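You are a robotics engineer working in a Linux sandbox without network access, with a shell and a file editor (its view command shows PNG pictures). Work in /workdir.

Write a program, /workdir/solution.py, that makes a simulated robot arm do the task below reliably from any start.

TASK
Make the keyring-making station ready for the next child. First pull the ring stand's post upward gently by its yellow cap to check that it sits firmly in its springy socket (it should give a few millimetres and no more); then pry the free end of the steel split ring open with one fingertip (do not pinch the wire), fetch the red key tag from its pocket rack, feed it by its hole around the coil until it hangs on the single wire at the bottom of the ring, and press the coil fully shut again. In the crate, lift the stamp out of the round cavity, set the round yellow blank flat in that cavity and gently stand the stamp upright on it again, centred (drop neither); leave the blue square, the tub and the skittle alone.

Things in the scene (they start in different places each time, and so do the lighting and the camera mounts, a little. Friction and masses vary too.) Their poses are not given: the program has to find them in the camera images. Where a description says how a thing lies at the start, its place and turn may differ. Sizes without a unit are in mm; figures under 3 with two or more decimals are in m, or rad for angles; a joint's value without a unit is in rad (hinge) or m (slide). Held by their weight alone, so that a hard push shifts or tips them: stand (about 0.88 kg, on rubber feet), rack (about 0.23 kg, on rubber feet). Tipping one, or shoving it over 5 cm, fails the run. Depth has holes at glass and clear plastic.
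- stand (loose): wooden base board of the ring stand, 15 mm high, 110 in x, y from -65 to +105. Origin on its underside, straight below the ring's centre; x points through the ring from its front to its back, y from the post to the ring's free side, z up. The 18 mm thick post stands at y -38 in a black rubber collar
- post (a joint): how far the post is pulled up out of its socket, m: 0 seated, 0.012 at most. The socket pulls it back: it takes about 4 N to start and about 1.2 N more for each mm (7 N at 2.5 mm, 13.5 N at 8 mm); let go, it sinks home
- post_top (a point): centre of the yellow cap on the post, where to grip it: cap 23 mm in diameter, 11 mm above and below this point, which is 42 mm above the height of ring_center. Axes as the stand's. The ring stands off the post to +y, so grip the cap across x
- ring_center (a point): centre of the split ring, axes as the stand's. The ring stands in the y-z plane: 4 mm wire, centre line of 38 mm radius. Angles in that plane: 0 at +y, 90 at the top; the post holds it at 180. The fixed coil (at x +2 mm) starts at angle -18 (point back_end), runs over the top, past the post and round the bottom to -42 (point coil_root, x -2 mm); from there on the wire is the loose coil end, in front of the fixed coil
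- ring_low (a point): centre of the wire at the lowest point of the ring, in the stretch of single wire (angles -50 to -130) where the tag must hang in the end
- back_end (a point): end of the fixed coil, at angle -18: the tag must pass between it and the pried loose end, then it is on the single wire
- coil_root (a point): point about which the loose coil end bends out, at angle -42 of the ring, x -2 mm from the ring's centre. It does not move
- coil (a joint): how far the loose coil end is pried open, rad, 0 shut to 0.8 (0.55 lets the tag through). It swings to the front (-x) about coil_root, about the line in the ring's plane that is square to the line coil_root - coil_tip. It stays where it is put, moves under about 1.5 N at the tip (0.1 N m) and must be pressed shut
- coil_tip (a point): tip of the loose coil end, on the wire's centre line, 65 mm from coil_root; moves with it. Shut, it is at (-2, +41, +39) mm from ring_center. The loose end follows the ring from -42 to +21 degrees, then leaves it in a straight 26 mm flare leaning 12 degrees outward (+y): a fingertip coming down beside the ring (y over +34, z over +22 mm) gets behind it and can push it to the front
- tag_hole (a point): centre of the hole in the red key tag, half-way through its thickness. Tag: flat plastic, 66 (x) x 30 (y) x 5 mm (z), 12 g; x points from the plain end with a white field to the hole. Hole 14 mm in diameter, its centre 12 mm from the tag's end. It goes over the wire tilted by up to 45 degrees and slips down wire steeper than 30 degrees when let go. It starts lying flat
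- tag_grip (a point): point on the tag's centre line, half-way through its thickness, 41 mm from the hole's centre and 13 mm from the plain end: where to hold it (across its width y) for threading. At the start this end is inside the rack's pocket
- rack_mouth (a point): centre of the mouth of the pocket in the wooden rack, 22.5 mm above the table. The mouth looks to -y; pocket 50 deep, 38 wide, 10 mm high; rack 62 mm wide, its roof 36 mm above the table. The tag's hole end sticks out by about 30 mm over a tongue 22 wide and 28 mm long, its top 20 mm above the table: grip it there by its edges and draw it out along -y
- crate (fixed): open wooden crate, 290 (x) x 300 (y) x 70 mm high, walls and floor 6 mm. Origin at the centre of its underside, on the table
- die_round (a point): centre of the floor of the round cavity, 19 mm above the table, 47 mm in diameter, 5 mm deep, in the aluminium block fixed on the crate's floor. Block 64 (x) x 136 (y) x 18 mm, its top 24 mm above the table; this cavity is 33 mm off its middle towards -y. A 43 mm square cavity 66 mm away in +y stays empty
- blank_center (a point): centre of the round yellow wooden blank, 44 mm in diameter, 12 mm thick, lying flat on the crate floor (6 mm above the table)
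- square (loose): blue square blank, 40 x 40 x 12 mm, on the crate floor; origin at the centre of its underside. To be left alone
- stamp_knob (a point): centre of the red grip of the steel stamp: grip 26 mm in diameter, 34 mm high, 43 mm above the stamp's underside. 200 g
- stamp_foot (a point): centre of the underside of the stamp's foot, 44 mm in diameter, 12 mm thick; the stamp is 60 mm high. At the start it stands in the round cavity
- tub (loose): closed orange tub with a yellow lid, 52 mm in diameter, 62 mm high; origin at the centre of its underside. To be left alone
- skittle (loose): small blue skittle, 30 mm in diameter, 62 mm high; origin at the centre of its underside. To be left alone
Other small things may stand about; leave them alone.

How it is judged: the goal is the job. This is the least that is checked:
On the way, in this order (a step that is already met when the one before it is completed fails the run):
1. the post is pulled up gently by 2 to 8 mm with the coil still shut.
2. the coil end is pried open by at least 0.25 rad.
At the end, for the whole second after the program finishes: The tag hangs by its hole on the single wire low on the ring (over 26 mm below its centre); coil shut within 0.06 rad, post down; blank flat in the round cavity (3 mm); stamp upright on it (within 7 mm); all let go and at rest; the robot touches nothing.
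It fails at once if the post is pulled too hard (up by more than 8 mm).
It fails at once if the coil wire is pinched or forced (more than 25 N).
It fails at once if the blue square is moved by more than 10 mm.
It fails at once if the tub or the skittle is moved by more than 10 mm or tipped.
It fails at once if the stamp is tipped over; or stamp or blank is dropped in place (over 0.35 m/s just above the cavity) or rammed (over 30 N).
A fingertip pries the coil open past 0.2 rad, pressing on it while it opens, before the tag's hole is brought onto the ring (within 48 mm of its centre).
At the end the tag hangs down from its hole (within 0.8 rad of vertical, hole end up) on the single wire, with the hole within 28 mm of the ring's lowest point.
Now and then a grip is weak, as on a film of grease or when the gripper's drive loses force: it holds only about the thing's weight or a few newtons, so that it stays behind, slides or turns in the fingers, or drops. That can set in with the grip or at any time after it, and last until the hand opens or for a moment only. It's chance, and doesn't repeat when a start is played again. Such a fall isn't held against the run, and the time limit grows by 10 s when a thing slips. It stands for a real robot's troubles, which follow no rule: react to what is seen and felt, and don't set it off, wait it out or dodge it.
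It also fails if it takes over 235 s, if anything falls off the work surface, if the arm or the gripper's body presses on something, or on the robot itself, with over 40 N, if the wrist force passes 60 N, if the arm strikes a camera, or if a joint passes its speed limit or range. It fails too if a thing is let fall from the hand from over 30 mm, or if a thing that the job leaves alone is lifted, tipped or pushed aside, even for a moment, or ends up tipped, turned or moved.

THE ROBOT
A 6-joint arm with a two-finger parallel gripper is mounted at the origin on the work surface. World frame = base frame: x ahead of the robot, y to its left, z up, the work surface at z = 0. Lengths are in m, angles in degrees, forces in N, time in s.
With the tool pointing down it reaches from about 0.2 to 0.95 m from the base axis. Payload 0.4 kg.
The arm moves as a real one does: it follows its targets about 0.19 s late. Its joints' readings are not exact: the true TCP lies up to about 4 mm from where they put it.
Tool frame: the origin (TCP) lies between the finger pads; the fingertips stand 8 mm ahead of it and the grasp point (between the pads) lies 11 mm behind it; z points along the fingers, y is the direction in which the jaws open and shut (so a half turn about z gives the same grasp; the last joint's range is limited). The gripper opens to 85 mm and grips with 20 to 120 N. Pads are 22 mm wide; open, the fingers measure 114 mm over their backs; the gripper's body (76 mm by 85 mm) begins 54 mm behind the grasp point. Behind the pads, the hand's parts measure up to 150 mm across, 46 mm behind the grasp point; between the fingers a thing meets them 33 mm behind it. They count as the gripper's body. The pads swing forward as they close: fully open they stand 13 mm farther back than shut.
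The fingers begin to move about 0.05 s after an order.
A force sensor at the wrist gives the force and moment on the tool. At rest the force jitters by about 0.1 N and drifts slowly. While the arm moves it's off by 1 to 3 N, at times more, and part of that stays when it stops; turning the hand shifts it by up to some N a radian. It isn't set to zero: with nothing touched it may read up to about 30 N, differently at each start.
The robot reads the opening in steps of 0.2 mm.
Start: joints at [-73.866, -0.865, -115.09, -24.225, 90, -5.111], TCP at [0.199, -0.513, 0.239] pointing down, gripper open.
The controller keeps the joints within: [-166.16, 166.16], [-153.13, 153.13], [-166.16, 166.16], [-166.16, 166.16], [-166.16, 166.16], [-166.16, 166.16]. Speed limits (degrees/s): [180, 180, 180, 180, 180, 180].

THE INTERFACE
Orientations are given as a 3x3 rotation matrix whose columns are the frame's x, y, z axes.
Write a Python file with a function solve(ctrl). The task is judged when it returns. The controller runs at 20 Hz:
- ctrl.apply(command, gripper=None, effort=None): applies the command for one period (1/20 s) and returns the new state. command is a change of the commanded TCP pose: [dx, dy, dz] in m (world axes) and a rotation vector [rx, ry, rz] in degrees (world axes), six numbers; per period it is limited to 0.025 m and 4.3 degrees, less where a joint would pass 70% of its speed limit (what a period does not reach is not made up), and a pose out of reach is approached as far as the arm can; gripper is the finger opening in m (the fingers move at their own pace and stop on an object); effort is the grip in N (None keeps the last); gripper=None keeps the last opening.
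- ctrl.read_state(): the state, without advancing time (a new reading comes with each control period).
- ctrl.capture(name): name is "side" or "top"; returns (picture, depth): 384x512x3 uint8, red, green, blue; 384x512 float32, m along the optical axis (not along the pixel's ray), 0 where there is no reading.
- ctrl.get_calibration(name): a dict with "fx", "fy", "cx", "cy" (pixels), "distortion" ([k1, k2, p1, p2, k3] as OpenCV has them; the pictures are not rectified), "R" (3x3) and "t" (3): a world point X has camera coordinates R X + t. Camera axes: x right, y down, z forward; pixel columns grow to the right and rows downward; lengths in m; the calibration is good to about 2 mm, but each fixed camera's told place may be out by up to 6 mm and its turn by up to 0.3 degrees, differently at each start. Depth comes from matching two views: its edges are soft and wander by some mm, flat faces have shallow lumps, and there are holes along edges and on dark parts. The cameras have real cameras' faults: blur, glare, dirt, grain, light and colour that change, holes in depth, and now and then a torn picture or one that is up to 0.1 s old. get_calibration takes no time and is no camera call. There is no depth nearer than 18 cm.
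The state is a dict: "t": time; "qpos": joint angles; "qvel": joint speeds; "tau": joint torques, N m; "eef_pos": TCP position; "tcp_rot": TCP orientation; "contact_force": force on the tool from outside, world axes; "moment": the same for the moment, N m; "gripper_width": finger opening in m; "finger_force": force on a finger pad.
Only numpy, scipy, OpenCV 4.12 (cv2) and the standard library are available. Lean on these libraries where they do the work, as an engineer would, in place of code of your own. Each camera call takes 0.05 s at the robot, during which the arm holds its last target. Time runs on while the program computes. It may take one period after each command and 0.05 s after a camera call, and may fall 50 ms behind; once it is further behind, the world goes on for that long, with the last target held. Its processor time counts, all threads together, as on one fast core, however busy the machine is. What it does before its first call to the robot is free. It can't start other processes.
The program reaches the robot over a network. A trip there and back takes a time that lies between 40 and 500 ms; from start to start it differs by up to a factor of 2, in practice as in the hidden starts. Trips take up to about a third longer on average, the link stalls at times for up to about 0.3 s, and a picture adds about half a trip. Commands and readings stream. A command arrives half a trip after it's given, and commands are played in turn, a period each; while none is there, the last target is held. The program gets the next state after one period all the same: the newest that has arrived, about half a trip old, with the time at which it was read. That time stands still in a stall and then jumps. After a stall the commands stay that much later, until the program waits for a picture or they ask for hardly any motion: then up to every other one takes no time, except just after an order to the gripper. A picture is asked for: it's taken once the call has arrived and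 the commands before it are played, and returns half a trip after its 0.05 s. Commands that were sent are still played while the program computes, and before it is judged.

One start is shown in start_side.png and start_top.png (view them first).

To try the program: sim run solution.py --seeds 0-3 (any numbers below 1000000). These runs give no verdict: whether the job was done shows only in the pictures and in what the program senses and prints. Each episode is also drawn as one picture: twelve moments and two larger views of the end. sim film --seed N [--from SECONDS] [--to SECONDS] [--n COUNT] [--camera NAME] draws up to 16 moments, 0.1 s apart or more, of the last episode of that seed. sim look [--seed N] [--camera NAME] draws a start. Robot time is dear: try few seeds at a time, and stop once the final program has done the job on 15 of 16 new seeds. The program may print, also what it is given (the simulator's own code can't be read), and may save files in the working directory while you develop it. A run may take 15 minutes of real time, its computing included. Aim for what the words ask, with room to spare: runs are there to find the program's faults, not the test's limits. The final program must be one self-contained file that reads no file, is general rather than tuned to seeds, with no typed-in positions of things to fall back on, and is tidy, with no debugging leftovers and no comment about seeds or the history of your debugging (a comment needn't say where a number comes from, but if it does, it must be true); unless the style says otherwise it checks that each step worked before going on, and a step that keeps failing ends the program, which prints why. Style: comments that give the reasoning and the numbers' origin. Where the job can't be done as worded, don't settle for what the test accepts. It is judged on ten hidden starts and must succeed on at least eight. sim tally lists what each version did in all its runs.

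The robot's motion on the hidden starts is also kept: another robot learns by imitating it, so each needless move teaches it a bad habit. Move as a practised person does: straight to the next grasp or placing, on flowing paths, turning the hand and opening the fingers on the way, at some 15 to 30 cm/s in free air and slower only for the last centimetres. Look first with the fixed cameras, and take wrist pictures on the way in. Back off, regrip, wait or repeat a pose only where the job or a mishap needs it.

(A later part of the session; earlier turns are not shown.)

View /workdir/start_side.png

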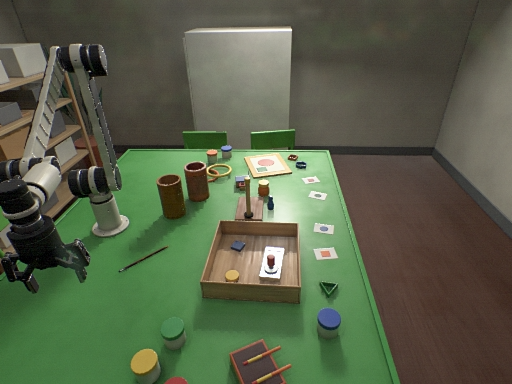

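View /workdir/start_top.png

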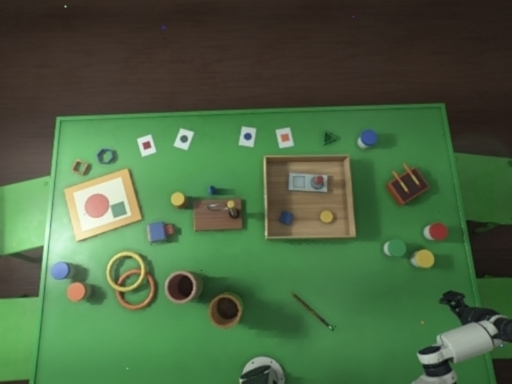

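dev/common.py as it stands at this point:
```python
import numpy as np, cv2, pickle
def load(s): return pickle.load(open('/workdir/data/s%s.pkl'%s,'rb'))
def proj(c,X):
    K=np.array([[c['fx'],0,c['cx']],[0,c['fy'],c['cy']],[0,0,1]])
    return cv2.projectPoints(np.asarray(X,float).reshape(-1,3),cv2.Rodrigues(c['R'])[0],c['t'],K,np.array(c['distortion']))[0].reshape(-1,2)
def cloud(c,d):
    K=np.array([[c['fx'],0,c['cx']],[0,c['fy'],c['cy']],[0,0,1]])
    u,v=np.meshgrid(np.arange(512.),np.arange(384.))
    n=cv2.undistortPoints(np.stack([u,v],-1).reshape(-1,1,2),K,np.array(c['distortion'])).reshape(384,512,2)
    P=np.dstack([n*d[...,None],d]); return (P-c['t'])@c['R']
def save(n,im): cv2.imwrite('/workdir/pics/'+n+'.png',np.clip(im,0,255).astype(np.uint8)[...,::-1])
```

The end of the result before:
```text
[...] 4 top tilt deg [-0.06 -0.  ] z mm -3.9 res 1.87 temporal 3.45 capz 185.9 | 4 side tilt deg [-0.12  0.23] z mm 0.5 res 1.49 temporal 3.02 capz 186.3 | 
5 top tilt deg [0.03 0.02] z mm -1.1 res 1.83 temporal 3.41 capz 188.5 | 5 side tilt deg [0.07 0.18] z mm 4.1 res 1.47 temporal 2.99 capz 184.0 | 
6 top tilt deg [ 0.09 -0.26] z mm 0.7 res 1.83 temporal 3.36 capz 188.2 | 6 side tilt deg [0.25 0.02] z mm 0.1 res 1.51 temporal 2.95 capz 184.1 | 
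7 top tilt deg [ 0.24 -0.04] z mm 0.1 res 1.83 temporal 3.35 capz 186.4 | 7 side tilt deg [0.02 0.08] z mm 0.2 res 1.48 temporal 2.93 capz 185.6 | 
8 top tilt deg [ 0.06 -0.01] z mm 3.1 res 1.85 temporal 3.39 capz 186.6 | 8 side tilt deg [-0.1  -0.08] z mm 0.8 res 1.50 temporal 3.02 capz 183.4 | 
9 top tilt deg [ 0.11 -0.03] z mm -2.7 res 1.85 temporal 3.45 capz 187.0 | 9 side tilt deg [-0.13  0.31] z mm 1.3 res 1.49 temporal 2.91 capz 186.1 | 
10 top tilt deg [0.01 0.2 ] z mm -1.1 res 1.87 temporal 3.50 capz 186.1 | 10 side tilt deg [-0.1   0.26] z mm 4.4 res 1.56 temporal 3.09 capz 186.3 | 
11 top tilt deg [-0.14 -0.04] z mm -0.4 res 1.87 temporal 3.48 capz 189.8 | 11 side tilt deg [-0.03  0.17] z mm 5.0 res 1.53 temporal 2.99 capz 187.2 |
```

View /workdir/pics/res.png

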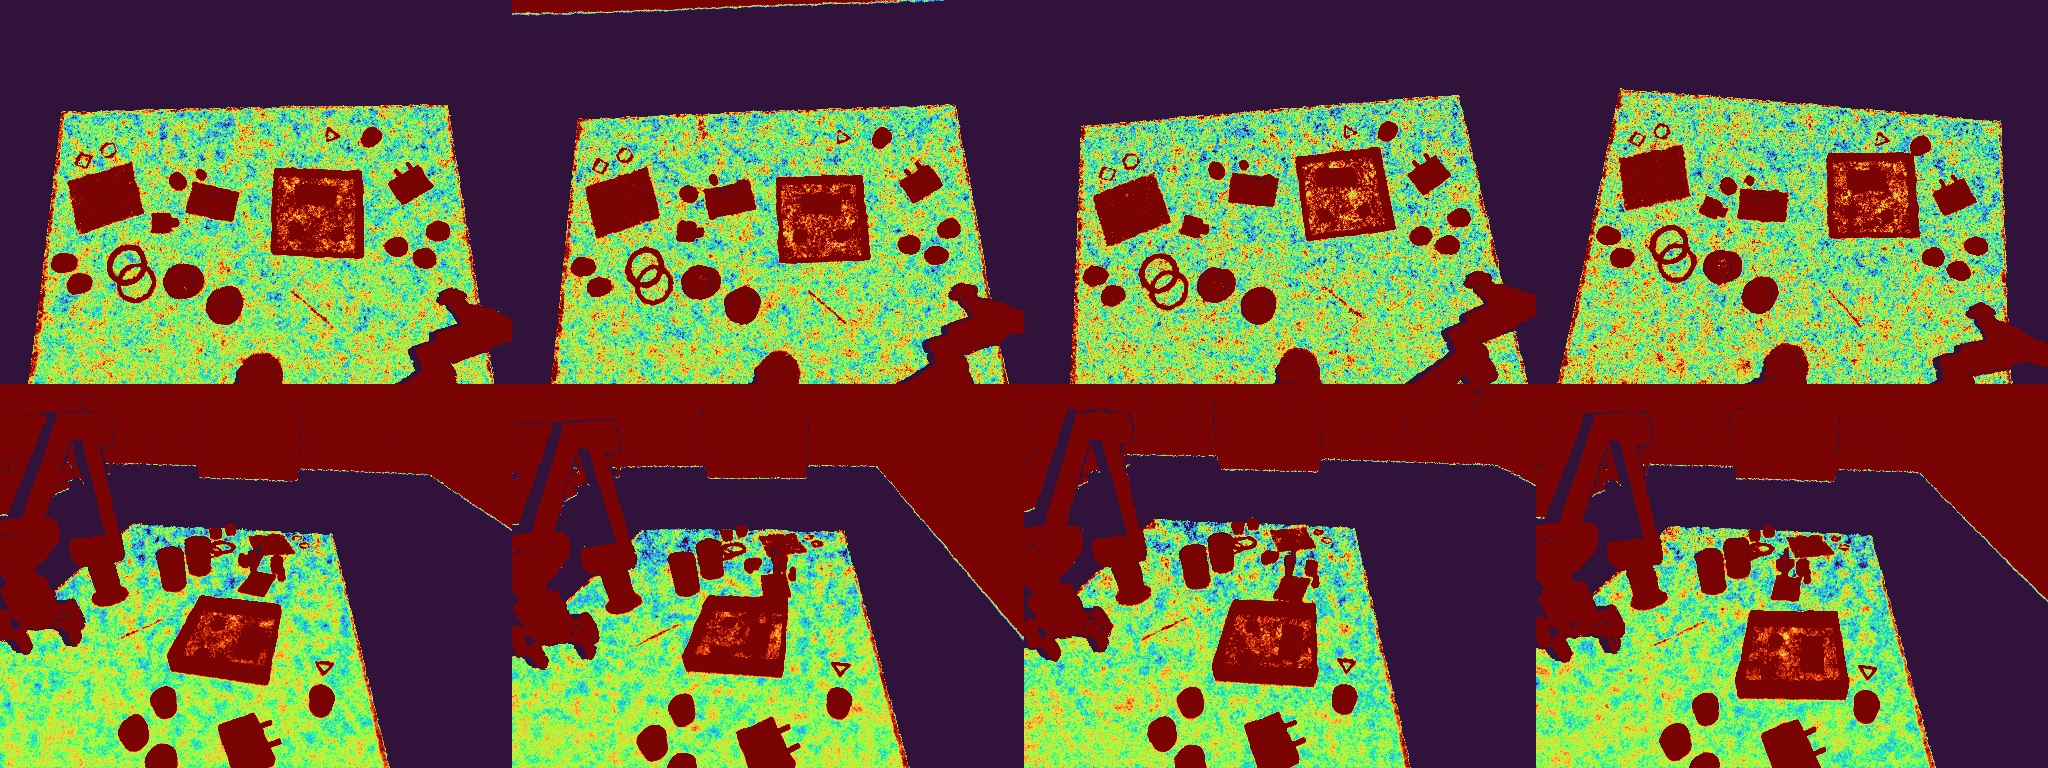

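```bash
cd /workdir; cat > dev/ex1.py <<'E'
import numpy as np, pickle, cv2
from scipy.spatial.transform import Rotation as Ro
def down(yaw,tilt=0):
    return Ro.from_euler('z',yaw,degrees=True).as_matrix()@Ro.from_euler('y',-tilt,degrees=True).as_matrix()@np.diag([1.,-1,-1])
def solve(ctrl):
    L=[];C=[]
    s=ctrl.read_state(); P=[s['eef_pos'].copy(),s['tcp_rot'].copy()]
    def step(p,R,g=None,tag=''):
        s=ctrl.apply(np.r_[p-P[0],Ro.from_matrix(R@P[1].T).as_rotvec(degrees=True)],gripper=g); P[0]=p;P[1]=R
        L.append(dict(s,cp=p,cR=R,tag=tag)); return s
    def go(p,R,T,g=None,tag='',lin=False):
        p0,R0=P; p=np.array(p,float); rv=Ro.from_matrix(R@R0.T).as_rotvec(); n=int(T*20)
        for i in range(1,n+1):
            u=i/n; u=u if lin else u*u*(3-2*u)
            s=step(p0+(p-p0)*u,Ro.from_rotvec(rv*u).as_matrix()@R0,g,tag)
        return s
    def hold(T,g=None): return go(P[0],P[1],T,g,'hold')
    def cap(n=2):
        C.append(dict(s=ctrl.read_state(),top=[ctrl.capture('top') for i in range(n)],side=[ctrl.capture('side') for i in range(n)]))
    hold(.5);cap()
    go([.62,.09,.27],down(-90),3.5,tag='free');hold(1.5);cap()
    for d,T in (([.01,0,0],2),([-.01,0,0],2),([0,.01,0],2),([0,0,-.01],2),([0,0,.01],2),([0,-.02,0],1),([0,0,-.02],1)):
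        go(P[0]+d,P[1],T,tag='slow',lin=True);hold(1.2)
    hold(1,.03);cap();hold(.7,0);hold(1,.085)
    go([.55,.15,.27],down(0),2.2);hold(1);cap()
    go([.55,.17,.22],down(0,50),2,g=.03);hold(1);cap()
    R=Ro.from_euler('x',-35,degrees=True).as_matrix()@down(0,50)
    go([.55,.17,.22],R,2);hold(1);cap()
    go([.48,.2,.2],down(0,0),2,g=0)
    go([.46,.17,.03],down(0,0),1.5);hold(1);cap()
    go([.46,.17,.016],down(0,0),1);s=hold(1);f0=s['contact_force']
    for i in range(200):
        s=step(P[0]+[0,0,-.00012],P[1],tag='touch')
        if s['contact_force'][2]-f0[2]>8:break
    hold(1.2)
    go(P[0]+[0,0,.02],P[1],1);hold(.5)
    pickle.dump(dict(L=L,C=C,cal={n:ctrl.get_calibration(n) for n in('top','side')}),open('/workdir/data/ex1.pkl','wb'))
E
sim run dev/ex1.py --seeds 0 --film
```

```text
seed 0: ran (59.56 s, 0.09 s of it while the program computed)
  peaks (forces smoothed over 0.04 s; joint_speed as a share of its limit): {'wrist_N': 21.47, 'joint_speed': 0.38}
seed 0 drawn, picture: /workdir/pics/film_13_0.png
1 run
```

View /workdir/pics/film_13_0.png

```bash
cd /workdir/dev; cat >> common.py <<'E'
def plot(name,t,panels,W=1800,H=230,marks=()):
    out=[]; t=np.asarray(t)
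    for title,Y in panels:
        Y=np.asarray(Y,float).reshape(len(t),-1); im=np.full((H,W,3),255,np.uint8)
        lo,hi=np.nanmin(Y),np.nanmax(Y); pad=.05*(hi-lo)+1e-9; lo-=pad;hi+=pad
        fx=lambda x:60+(x-t[0])/(t[-1]-t[0])*(W-70); fy=lambda y:H-1-(y-lo)/(hi-lo)*(H-1)
        def ticks(a,b,n):
            st=10**np.floor(np.log10((b-a)/n)); st*=[k for k in(1,2,5,10) if (b-a)/st/k<=n][0]; return np.arange(np.ceil(a/st)*st,b,st)
        for y in ticks(lo,hi,8): cv2.line(im,(60,int(fy(y))),(W,int(fy(y))),(220,220,220)); cv2.putText(im,'%.4g'%(round(y,6)),(2,int(fy(y))+4),0,.4,(0,0,0))
        for x in ticks(t[0],t[-1],35): cv2.line(im,(int(fx(x)),0),(int(fx(x)),H),(220,220,220)); cv2.putText(im,'%.4g'%x,(int(fx(x)),H-3),0,.4,(0,0,0))
        for k in range(Y.shape[1]): cv2.polylines(im,[np.c_[fx(t),fy(Y[:,k])].round().astype(np.int32)],False,[(220,0,0),(0,160,0),(0,0,230),(0,0,0),(200,0,200),(0,170,170)][k%6],1,cv2.LINE_AA)
        cv2.putText(im,title,(70,14),0,.5,(0,0,0)); im[-1]=0; out.append(im)
    save(name,np.vstack(out))
E
python3 - <<'E'
from common import *
D=pickle.load(open('../data/ex1.pkl','rb'));L=D['L']
g=lambda k:np.array([l[k] for l in L])
t=g('t')
plot('p',t,[('pos',g('eef_pos')),('pos-cmd mm',np.clip((g('eef_pos')-g('cp'))*1e3,-5,5)),('F',np.clip(g('contact_force')-g('contact_force')[5],-6,8)),('M',np.clip(g('moment')-g('moment')[5],-.5,.5)),('w',g('gripper_width')),('q',g('qpos'))])
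rows=[]
for c in D['C'][1:]:
    print(c['s']['qpos'].round(2),c['s']['eef_pos'].round(4))
    r=[]
    for n in('top','side'):
        u,v=proj(D['cal'][n],c['s']['eef_pos']+[0,0,.04])[0].astype(int)
        im=np.mean([f[0] for f in c[n]],0)[v-55:v+55,u-55:u+55]
        d=c[n][0][1][v-55:v+55,u-55:u+55]; d0=(D['cal'][n]['R']@c['s']['eef_pos']+D['cal'][n]['t'])[2]
        zi=cv2.applyColorMap(np.clip((d-d0+.25)/.4*255,0,255).astype(np.uint8),cv2.COLORMAP_TURBO)[...,::-1].copy(); zi[d==0]=255
        r+=[cv2.resize(im,None,fx=3,fy=3,interpolation=cv2.INTER_CUBIC),cv2.resize(zi,None,fx=3,fy=3,interpolation=0)]
    rows.append(np.vstack(r))
save('hand',np.hstack(rows))
E
```

View /workdir/pics/p.png

View /workdir/pics/hand.png

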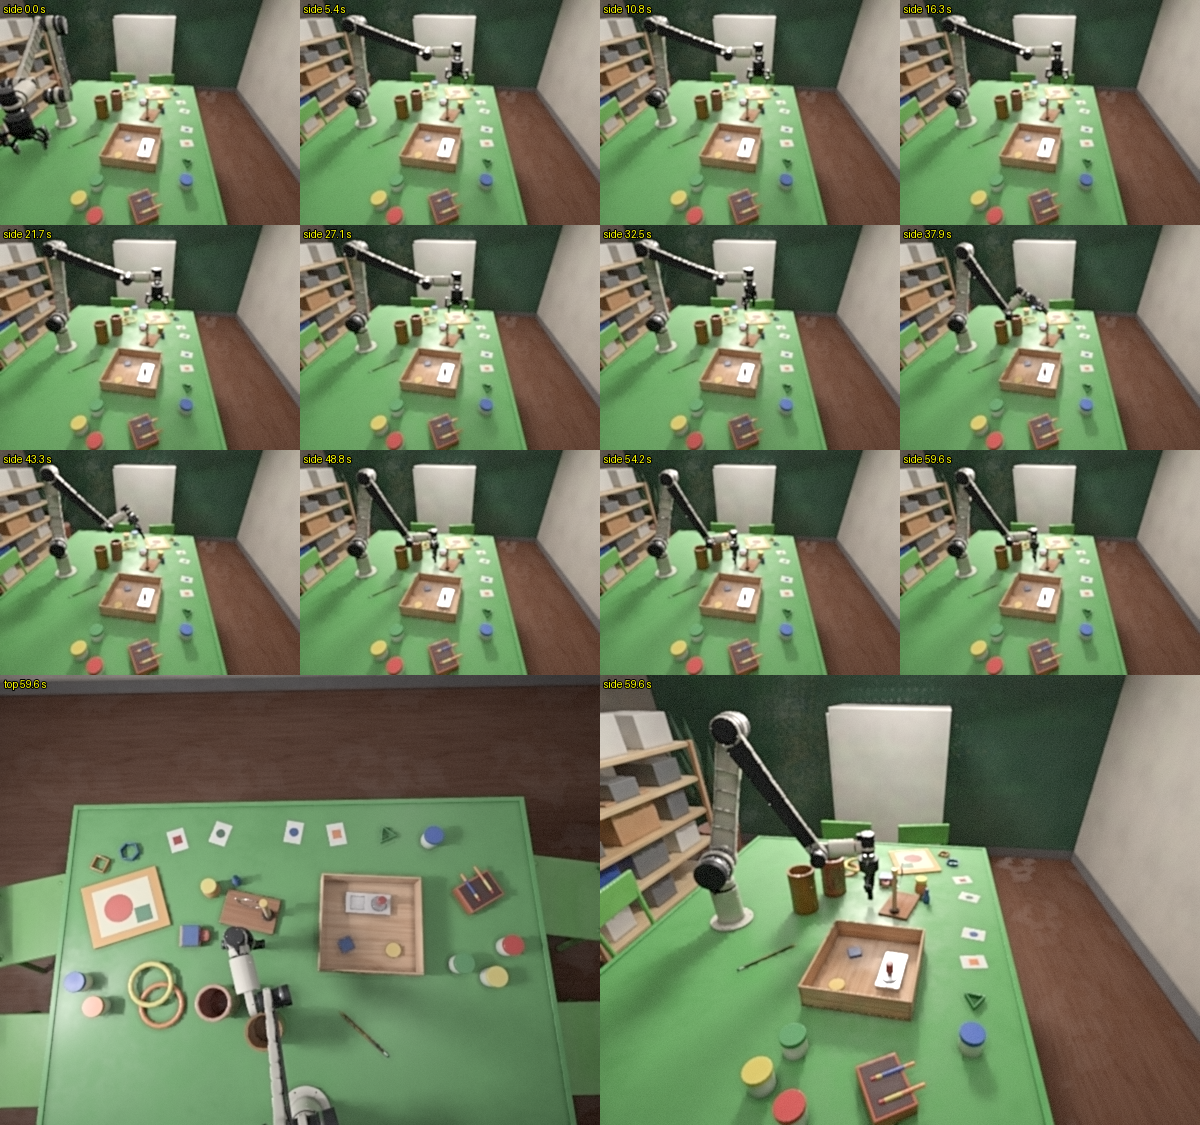

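```text
[   3.73    7.97 -100.86  -18.79   89.58   93.73] [0.6206 0.088  0.2725]
[   2.82    8.78 -102.8   -21.55   89.57   92.82] [0.6206 0.0781 0.2526]
[ 1.0170e+01 -3.0000e-02 -1.0961e+02 -1.9990e+01  8.9910e+01  1.0110e+01] [0.5506 0.1482 0.2726]
[  16.61   16.36 -135.54 -111.11   77.26   10.76] [0.5506 0.168  0.2226]
[  25.74   21.74 -131.46 -108.96   48.4    -9.37] [0.5506 0.1682 0.2226]
[  14.32   15.25 -134.69  -60.35   89.88   14.36] [0.4608 0.1677 0.0326]
```

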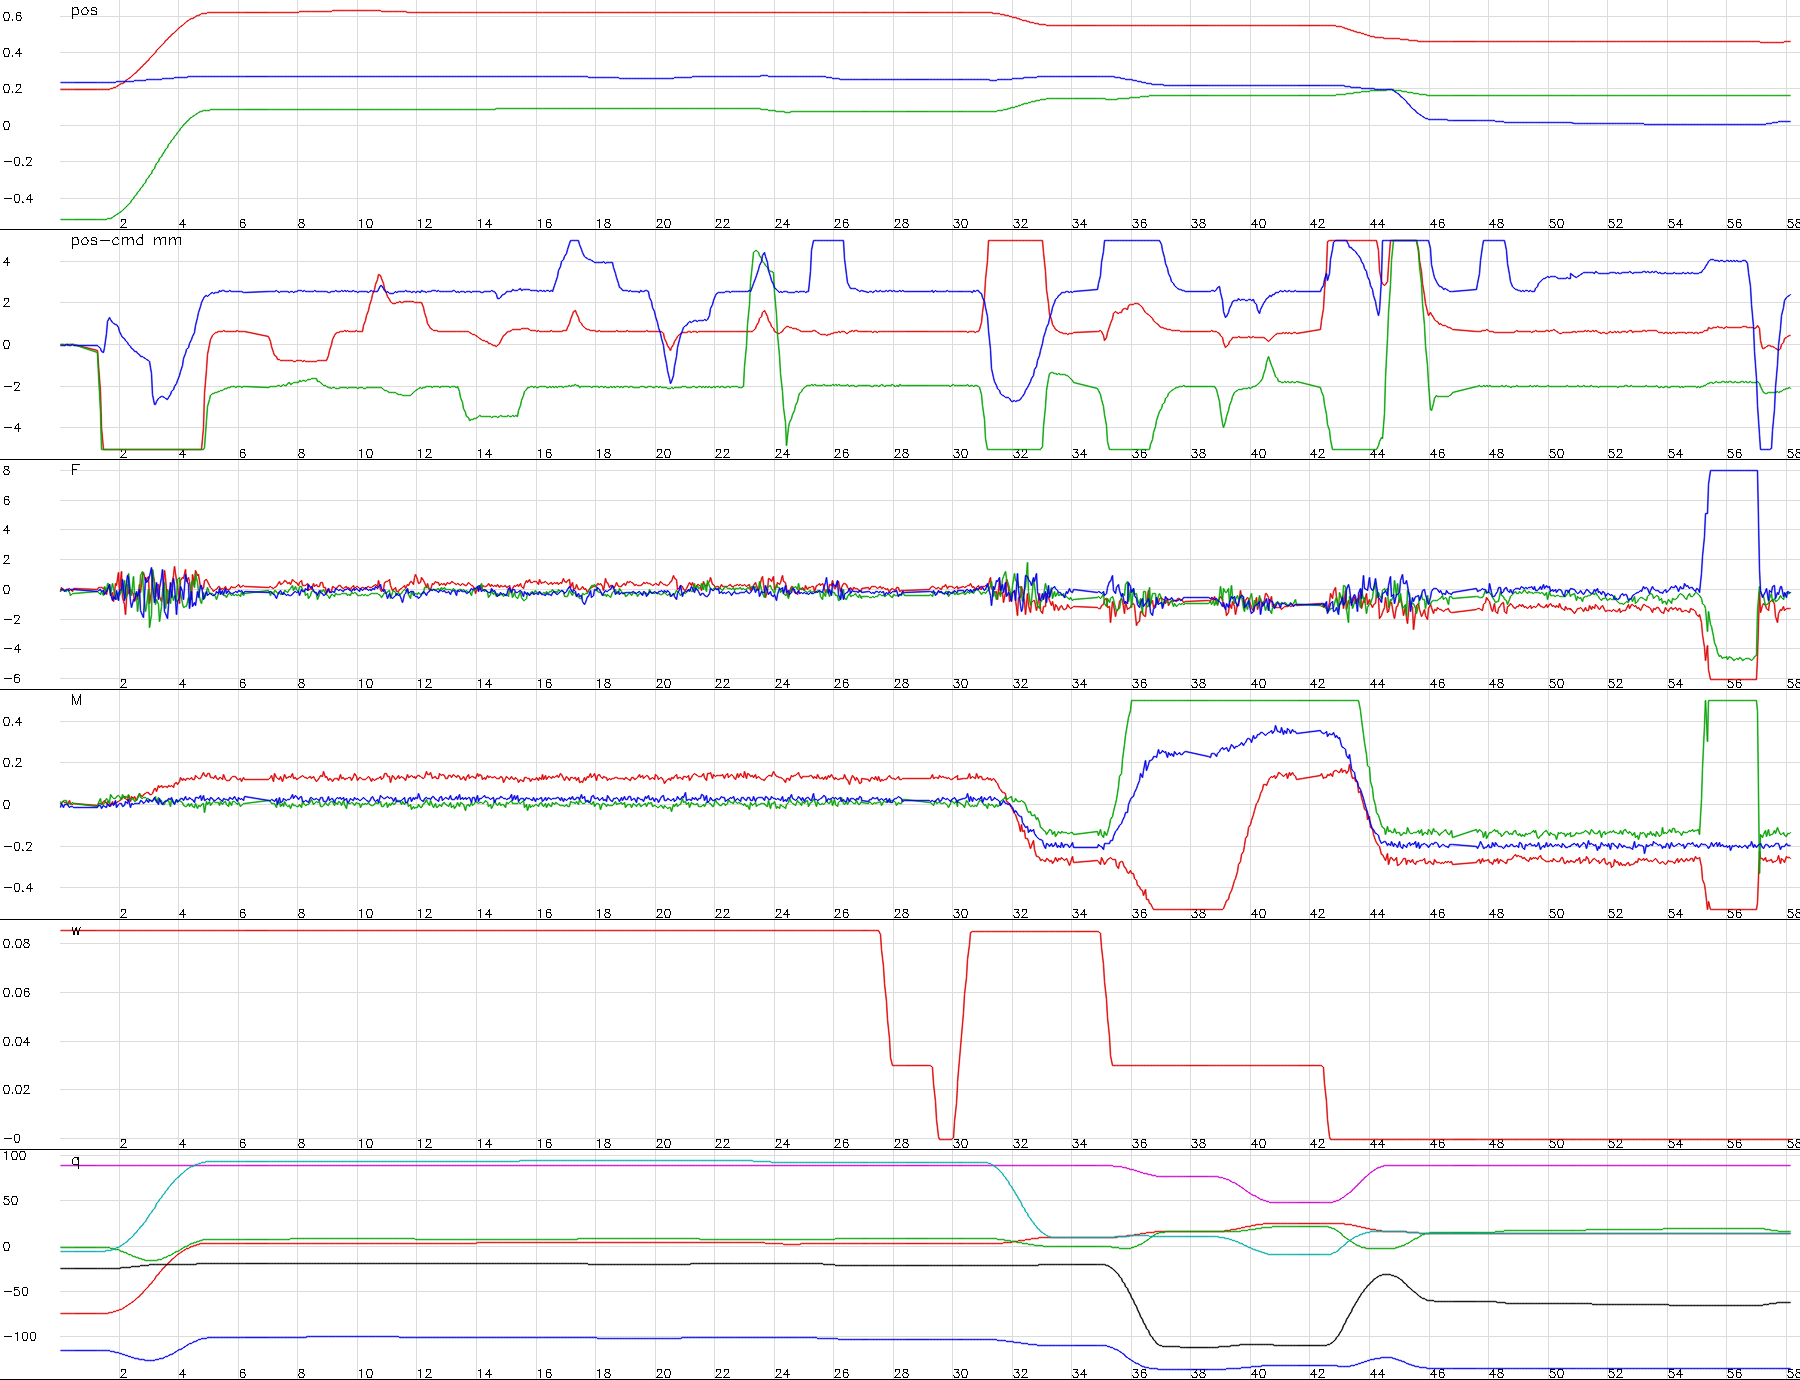

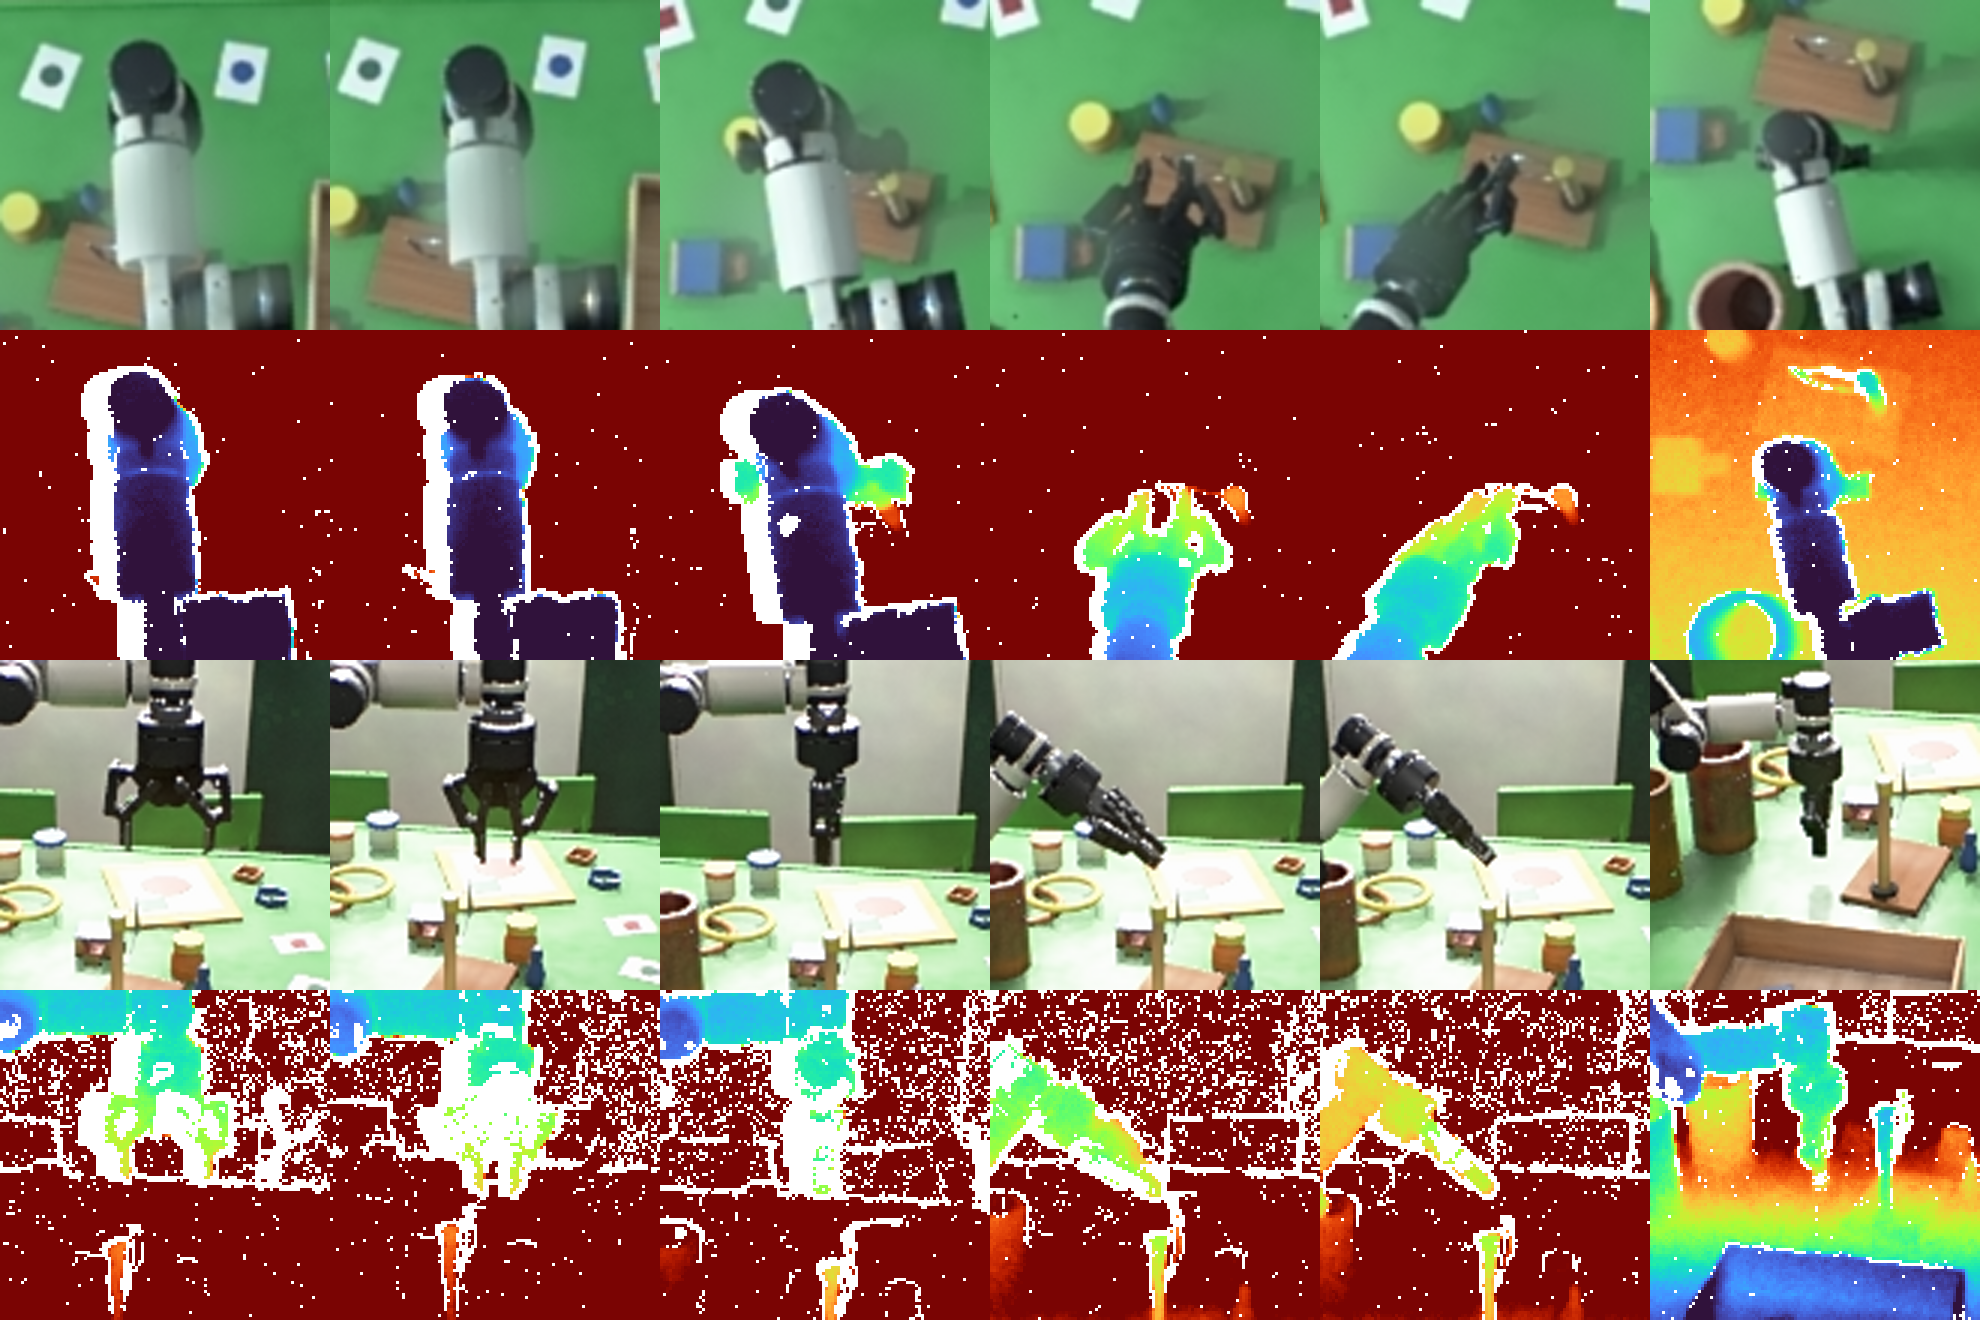

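```bash
cd /workdir/dev; python3 - <<'E'
from common import *
from scipy.optimize import least_squares
from scipy.spatial.transform import Rotation as Ro
D=pickle.load(open('../data/ex1.pkl','rb'));L=D['L']
g=lambda k:np.array([l[k] for l in L])
t=g('t');q=g('qpos');p=g('eef_pos');R=g('tcp_rot');F=g('contact_force');M=g('moment');cp=g('cp')
m=(t>6.5)&(t<27)
plot('p',t[m],[('x',np.c_[p[m,0]-.0006,cp[m,0]]*1e3),('y',np.c_[p[m,1]+.002,cp[m,1]]*1e3),('z',np.c_[p[m,2]-.00255,cp[m,2]]*1e3),('q',q[m]-q[m][0]),('F',F[m]-F[m][0]),('tau',g('tau')[m]-g('tau')[m][0])])
for i in np.where((t>54.9)&(t<57.3))[0]: print(round(t[i],3),(p[i]*1e3).round(2),round(cp[i,2]*1e3+2.55,2),(F[i]-F[t<54][-1]).round(1),(M[i]-M[t<54][-1]).round(2))
def fk(x,q):
    q=np.radians(q); d1,a2,a3,d4,d5,d6=x[:6]
    rz=lambda a:Ro.from_rotvec(np.outer(a,[0,0,1])); ry=lambda a:Ro.from_rotvec(np.outer(a,[0,1,0]))
    A=rz(q[:,0]); B=A*ry(q[:,1]); C=B*ry(-q[:,2]); E=C*ry(q[:,3]); G=E*rz(q[:,4]); 
    P=np.array([0,0,d1])+B.apply([0,0,a2])+C.apply([0,0,a3])+E.apply([0,d4,d5])+R[:,:,2]*d6
    return P,E
r=least_squares(lambda x:(fk(x,q)[0]-p).ravel(),[.2,.5,.5,0,.1,.2]);print(r.x,np.abs(r.fun).max())
E=fk(r.x,q)[1].as_matrix()
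for i in(0,200,720,800):print(q[i].round(1));print((E[i].T@R[i]).round(3))
print(Ro.from_matrix(R[300]@L[300]['cR'].T).as_rotvec(degrees=True),Ro.from_matrix(R[-1]@L[-1]['cR'].T).as_rotvec(degrees=True))
print(np.unique(np.diff(t).round(3),return_counts=True))
E
```

View /workdir/pics/p.png

```text
54.925 [460.6  167.99   6.49] 5.59 [-0.2  0.8  0.1] [ 0.04  0.01 -0.01]
54.975 [460.59 167.97   6.36] 5.47 [-0.4  0.8  0.3] [ 0.02  0.02 -0.  ]
55.025 [460.55 167.99   6.23] 5.35 [-0.4  0.6  0.2] [ 0.02  0.02 -0.02]
55.075 [460.62 167.98   6.15] 5.23 [-0.4  0.6 -0. ] [ 0.03 -0.   -0.01]
55.125 [460.59 168.     6.03] 5.11 [-0.9  0.4  1.3] [-0.01  0.17  0.  ]
55.175 [460.62 168.01   6.  ] 4.99 [-1.7  0.1  2.4] [-0.08  0.31 -0.  ]
55.225 [460.69 168.03   5.99] 4.87 [-2.6 -0.1  3.8] [-0.1   0.52 -0.01]
55.275 [460.68 168.04   5.99] 4.75 [-3.4 -0.3  5.3] [-0.14  0.65 -0.  ]
55.325 [460.71 168.14   5.98] 4.63 [-2.5 -1.8  5.3] [-0.34  0.44 -0.02]
55.375 [460.82 168.16   5.97] 4.51 [-4.  -0.5  7.3] [-0.18  0.84 -0.02]
55.425 [460.77 168.21   5.93] 4.39 [-5.  -1.4  8.8] [-0.37  0.99 -0.01]
55.475 [460.81 168.18   5.92] 4.39 [-6.5 -1.5 10.7] [-0.42  1.31  0.01]
55.525 [460.84 168.17   5.93] 4.39 [-7.6 -2.2 12. ] [-0.54  1.51 -0.01]
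55.575 [460.83 168.19   5.91] 4.39 [-8.3 -2.6 13.2] [-0.56  1.67 -0.01]
55.625 [460.83 168.23   5.89] 4.39 [-9.2 -2.9 14.7] [-0.63  1.84  0.  ]
55.675 [460.87 168.21   5.91] 4.39 [-10.1  -3.2  16.1] [-0.71  2.01 -0.01]
55.725 [460.83 168.21   5.87] 4.39 [-10.7  -3.5  17.1] [-0.75  2.15  0.  ]
55.775 [460.86 168.21   5.9 ] 4.39 [-11.3  -3.5  17.5] [-0.77  2.21 -0.02]
55.825 [460.85 168.23   5.88] 4.39 [-11.2  -3.6  17.6] [-0.8   2.25 -0.01]
55.875 [460.82 168.23   5.85] 4.39 [-11.3  -3.6  17.8] [-0.78  2.26 -0.02]
55.925 [460.84 168.21   5.87] 4.39 [-11.4  -3.6  17.8] [-0.79  2.25 -0.02]
55.975 [460.87 168.24   5.91] 4.39 [-11.4  -3.5  17.8] [-0.79  2.26 -0.01]
56.025 [460.86 168.21   5.88] 4.39 [-11.4  -3.7  17.8] [-0.78  2.26 -0.02]
56.075 [460.84 168.23   5.87] 4.39 [-11.4  -3.5  17.9] [-0.78  2.27 -0.01]
56.125 [460.86 168.24   5.88] 4.39 [-11.4  -3.6  17.9] [-0.8   2.27 -0.03]
56.175 [460.83 168.22   5.87] 4.39 [-11.3  -3.7  18. ] [-0.77  2.27 -0.01]
56.225 [460.86 168.21   5.89] 4.39 [-11.5  -3.8  18.1] [-0.8   2.28 -0.02]
56.275 [460.82 168.23   5.87] 4.39 [-11.4  -3.7  17.8] [-0.79  2.27 -0.01]
56.325 [460.85 168.2    5.88] 4.39 [-11.4  -3.7  17.8] [-0.79  2.26 -0.01]
56.375 [460.85 168.21   5.87] 4.39 [-11.5  -3.7  17.9] [-0.79  2.26 -0.02]
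56.425 [460.83 168.22   5.85] 4.39 [-11.3  -3.6  17.8] [-0.79  2.28 -0.01]
56.475 [460.84 168.23   5.87] 4.39 [-11.4  -3.7  17.9] [-0.79  2.25 -0.02]
56.525 [460.87 168.22   5.89] 4.39 [-11.4  -3.8  17.7] [-0.78  2.25 -0.02]
56.575 [460.88 168.22   5.9 ] 4.39 [-11.4  -3.7  17.8] [-0.79  2.26 -0.01]
56.625 [460.87 168.23   5.91] 4.39 [-11.4  -3.6  17.8] [-0.79  2.26 -0.01]
56.675 [460.86 168.22   5.89] 4.53 [-11.4  -3.6  17.8] [-0.77  2.26 -0.02]
56.725 [460.85 168.19   5.88] 4.95 [-11.6  -3.6  17.9] [-0.78  2.27 -0.01]
56.775 [460.85 168.23   5.88] 5.6 [-11.4  -3.7  17.8] [-0.78  2.26 -0.01]
56.825 [460.83 168.2    5.86] 6.47 [-11.4  -3.8  18. ] [-0.78  2.27  0.01]
56.875 [460.84 168.21   5.87] 7.51 [-11.5  -3.6  17.9] [-0.78  2.25 -0.02]
56.925 [460.81 168.22   5.85] 8.71 [-11.5  -3.5  17.9] [-0.78  2.27 -0.01]
56.975 [460.86 168.19   5.88] 10.02 [-11.1  -3.5  17.5] [-0.76  2.19 -0.02]
57.025 [460.95 168.25   5.97] 11.43 [-3.2 -0.4  8.3] [-0.19  0.59 -0.01]
57.075 [460.8  168.16   6.04] 12.89 [1.2 1.2 1.5] [ 0.06 -0.19 -0.  ]
57.125 [460.2  168.01   6.08] 14.39 [-0.2  0.8  0.2] [ 0.02 -0.    0.  ]
57.175 [459.85 167.82   6.61] 15.88 [ 0.3  0.6 -0.3] [ 0.02 -0.01 -0.02]
57.225 [459.82 167.74   7.8 ] 17.35 [ 0.4  0.5 -0.2] [ 0.01 -0.   -0.03]
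57.275 [459.86 167.67   9.24] 18.75 [ 0.3 -0.1  0. ] [ 0.03  0.02 -0.  ]
[0.21164 0.40798 0.42536 0.04899 0.16607 0.20573] 4.996003610813204e-16
[ -73.9   -0.9 -115.3  -24.    90.    -5.1]
[[ 0.    -0.     1.   ]
 [ 0.089 -0.996 -0.   ]
 [ 0.996  0.089 -0.   ]]
[   3.7    8.6 -100.1  -18.7   89.6   93.7]
[[-0.007  0.     1.   ]
 [-0.998  0.064 -0.007]
 [-0.064 -0.998 -0.   ]]
[  21.3   17.6 -133.9 -108.4   63.2    1.6]
[[-0.013 -0.451  0.892]
 [-0.025 -0.892 -0.451]
 [ 1.    -0.028 -0.   ]]
[  17.    -2.5 -122.7  -30.7   89.5   17.1]
[[-0.003 -0.009  1.   ]
 [-0.294 -0.956 -0.01 ]
 [ 0.956 -0.294 -0.   ]]
[-0.42390528  0.0085443  -0.00650118] [-0.02160469 -0.40358931 -0.00466819]
(array([0.   , 0.008, 0.017, 0.05 , 0.142, 0.192, 0.233, 0.792, 0.8  ,
       0.842]), array([   6,    2,    1, 1038,    1,    1,    1,    3,    3,    1]))
```

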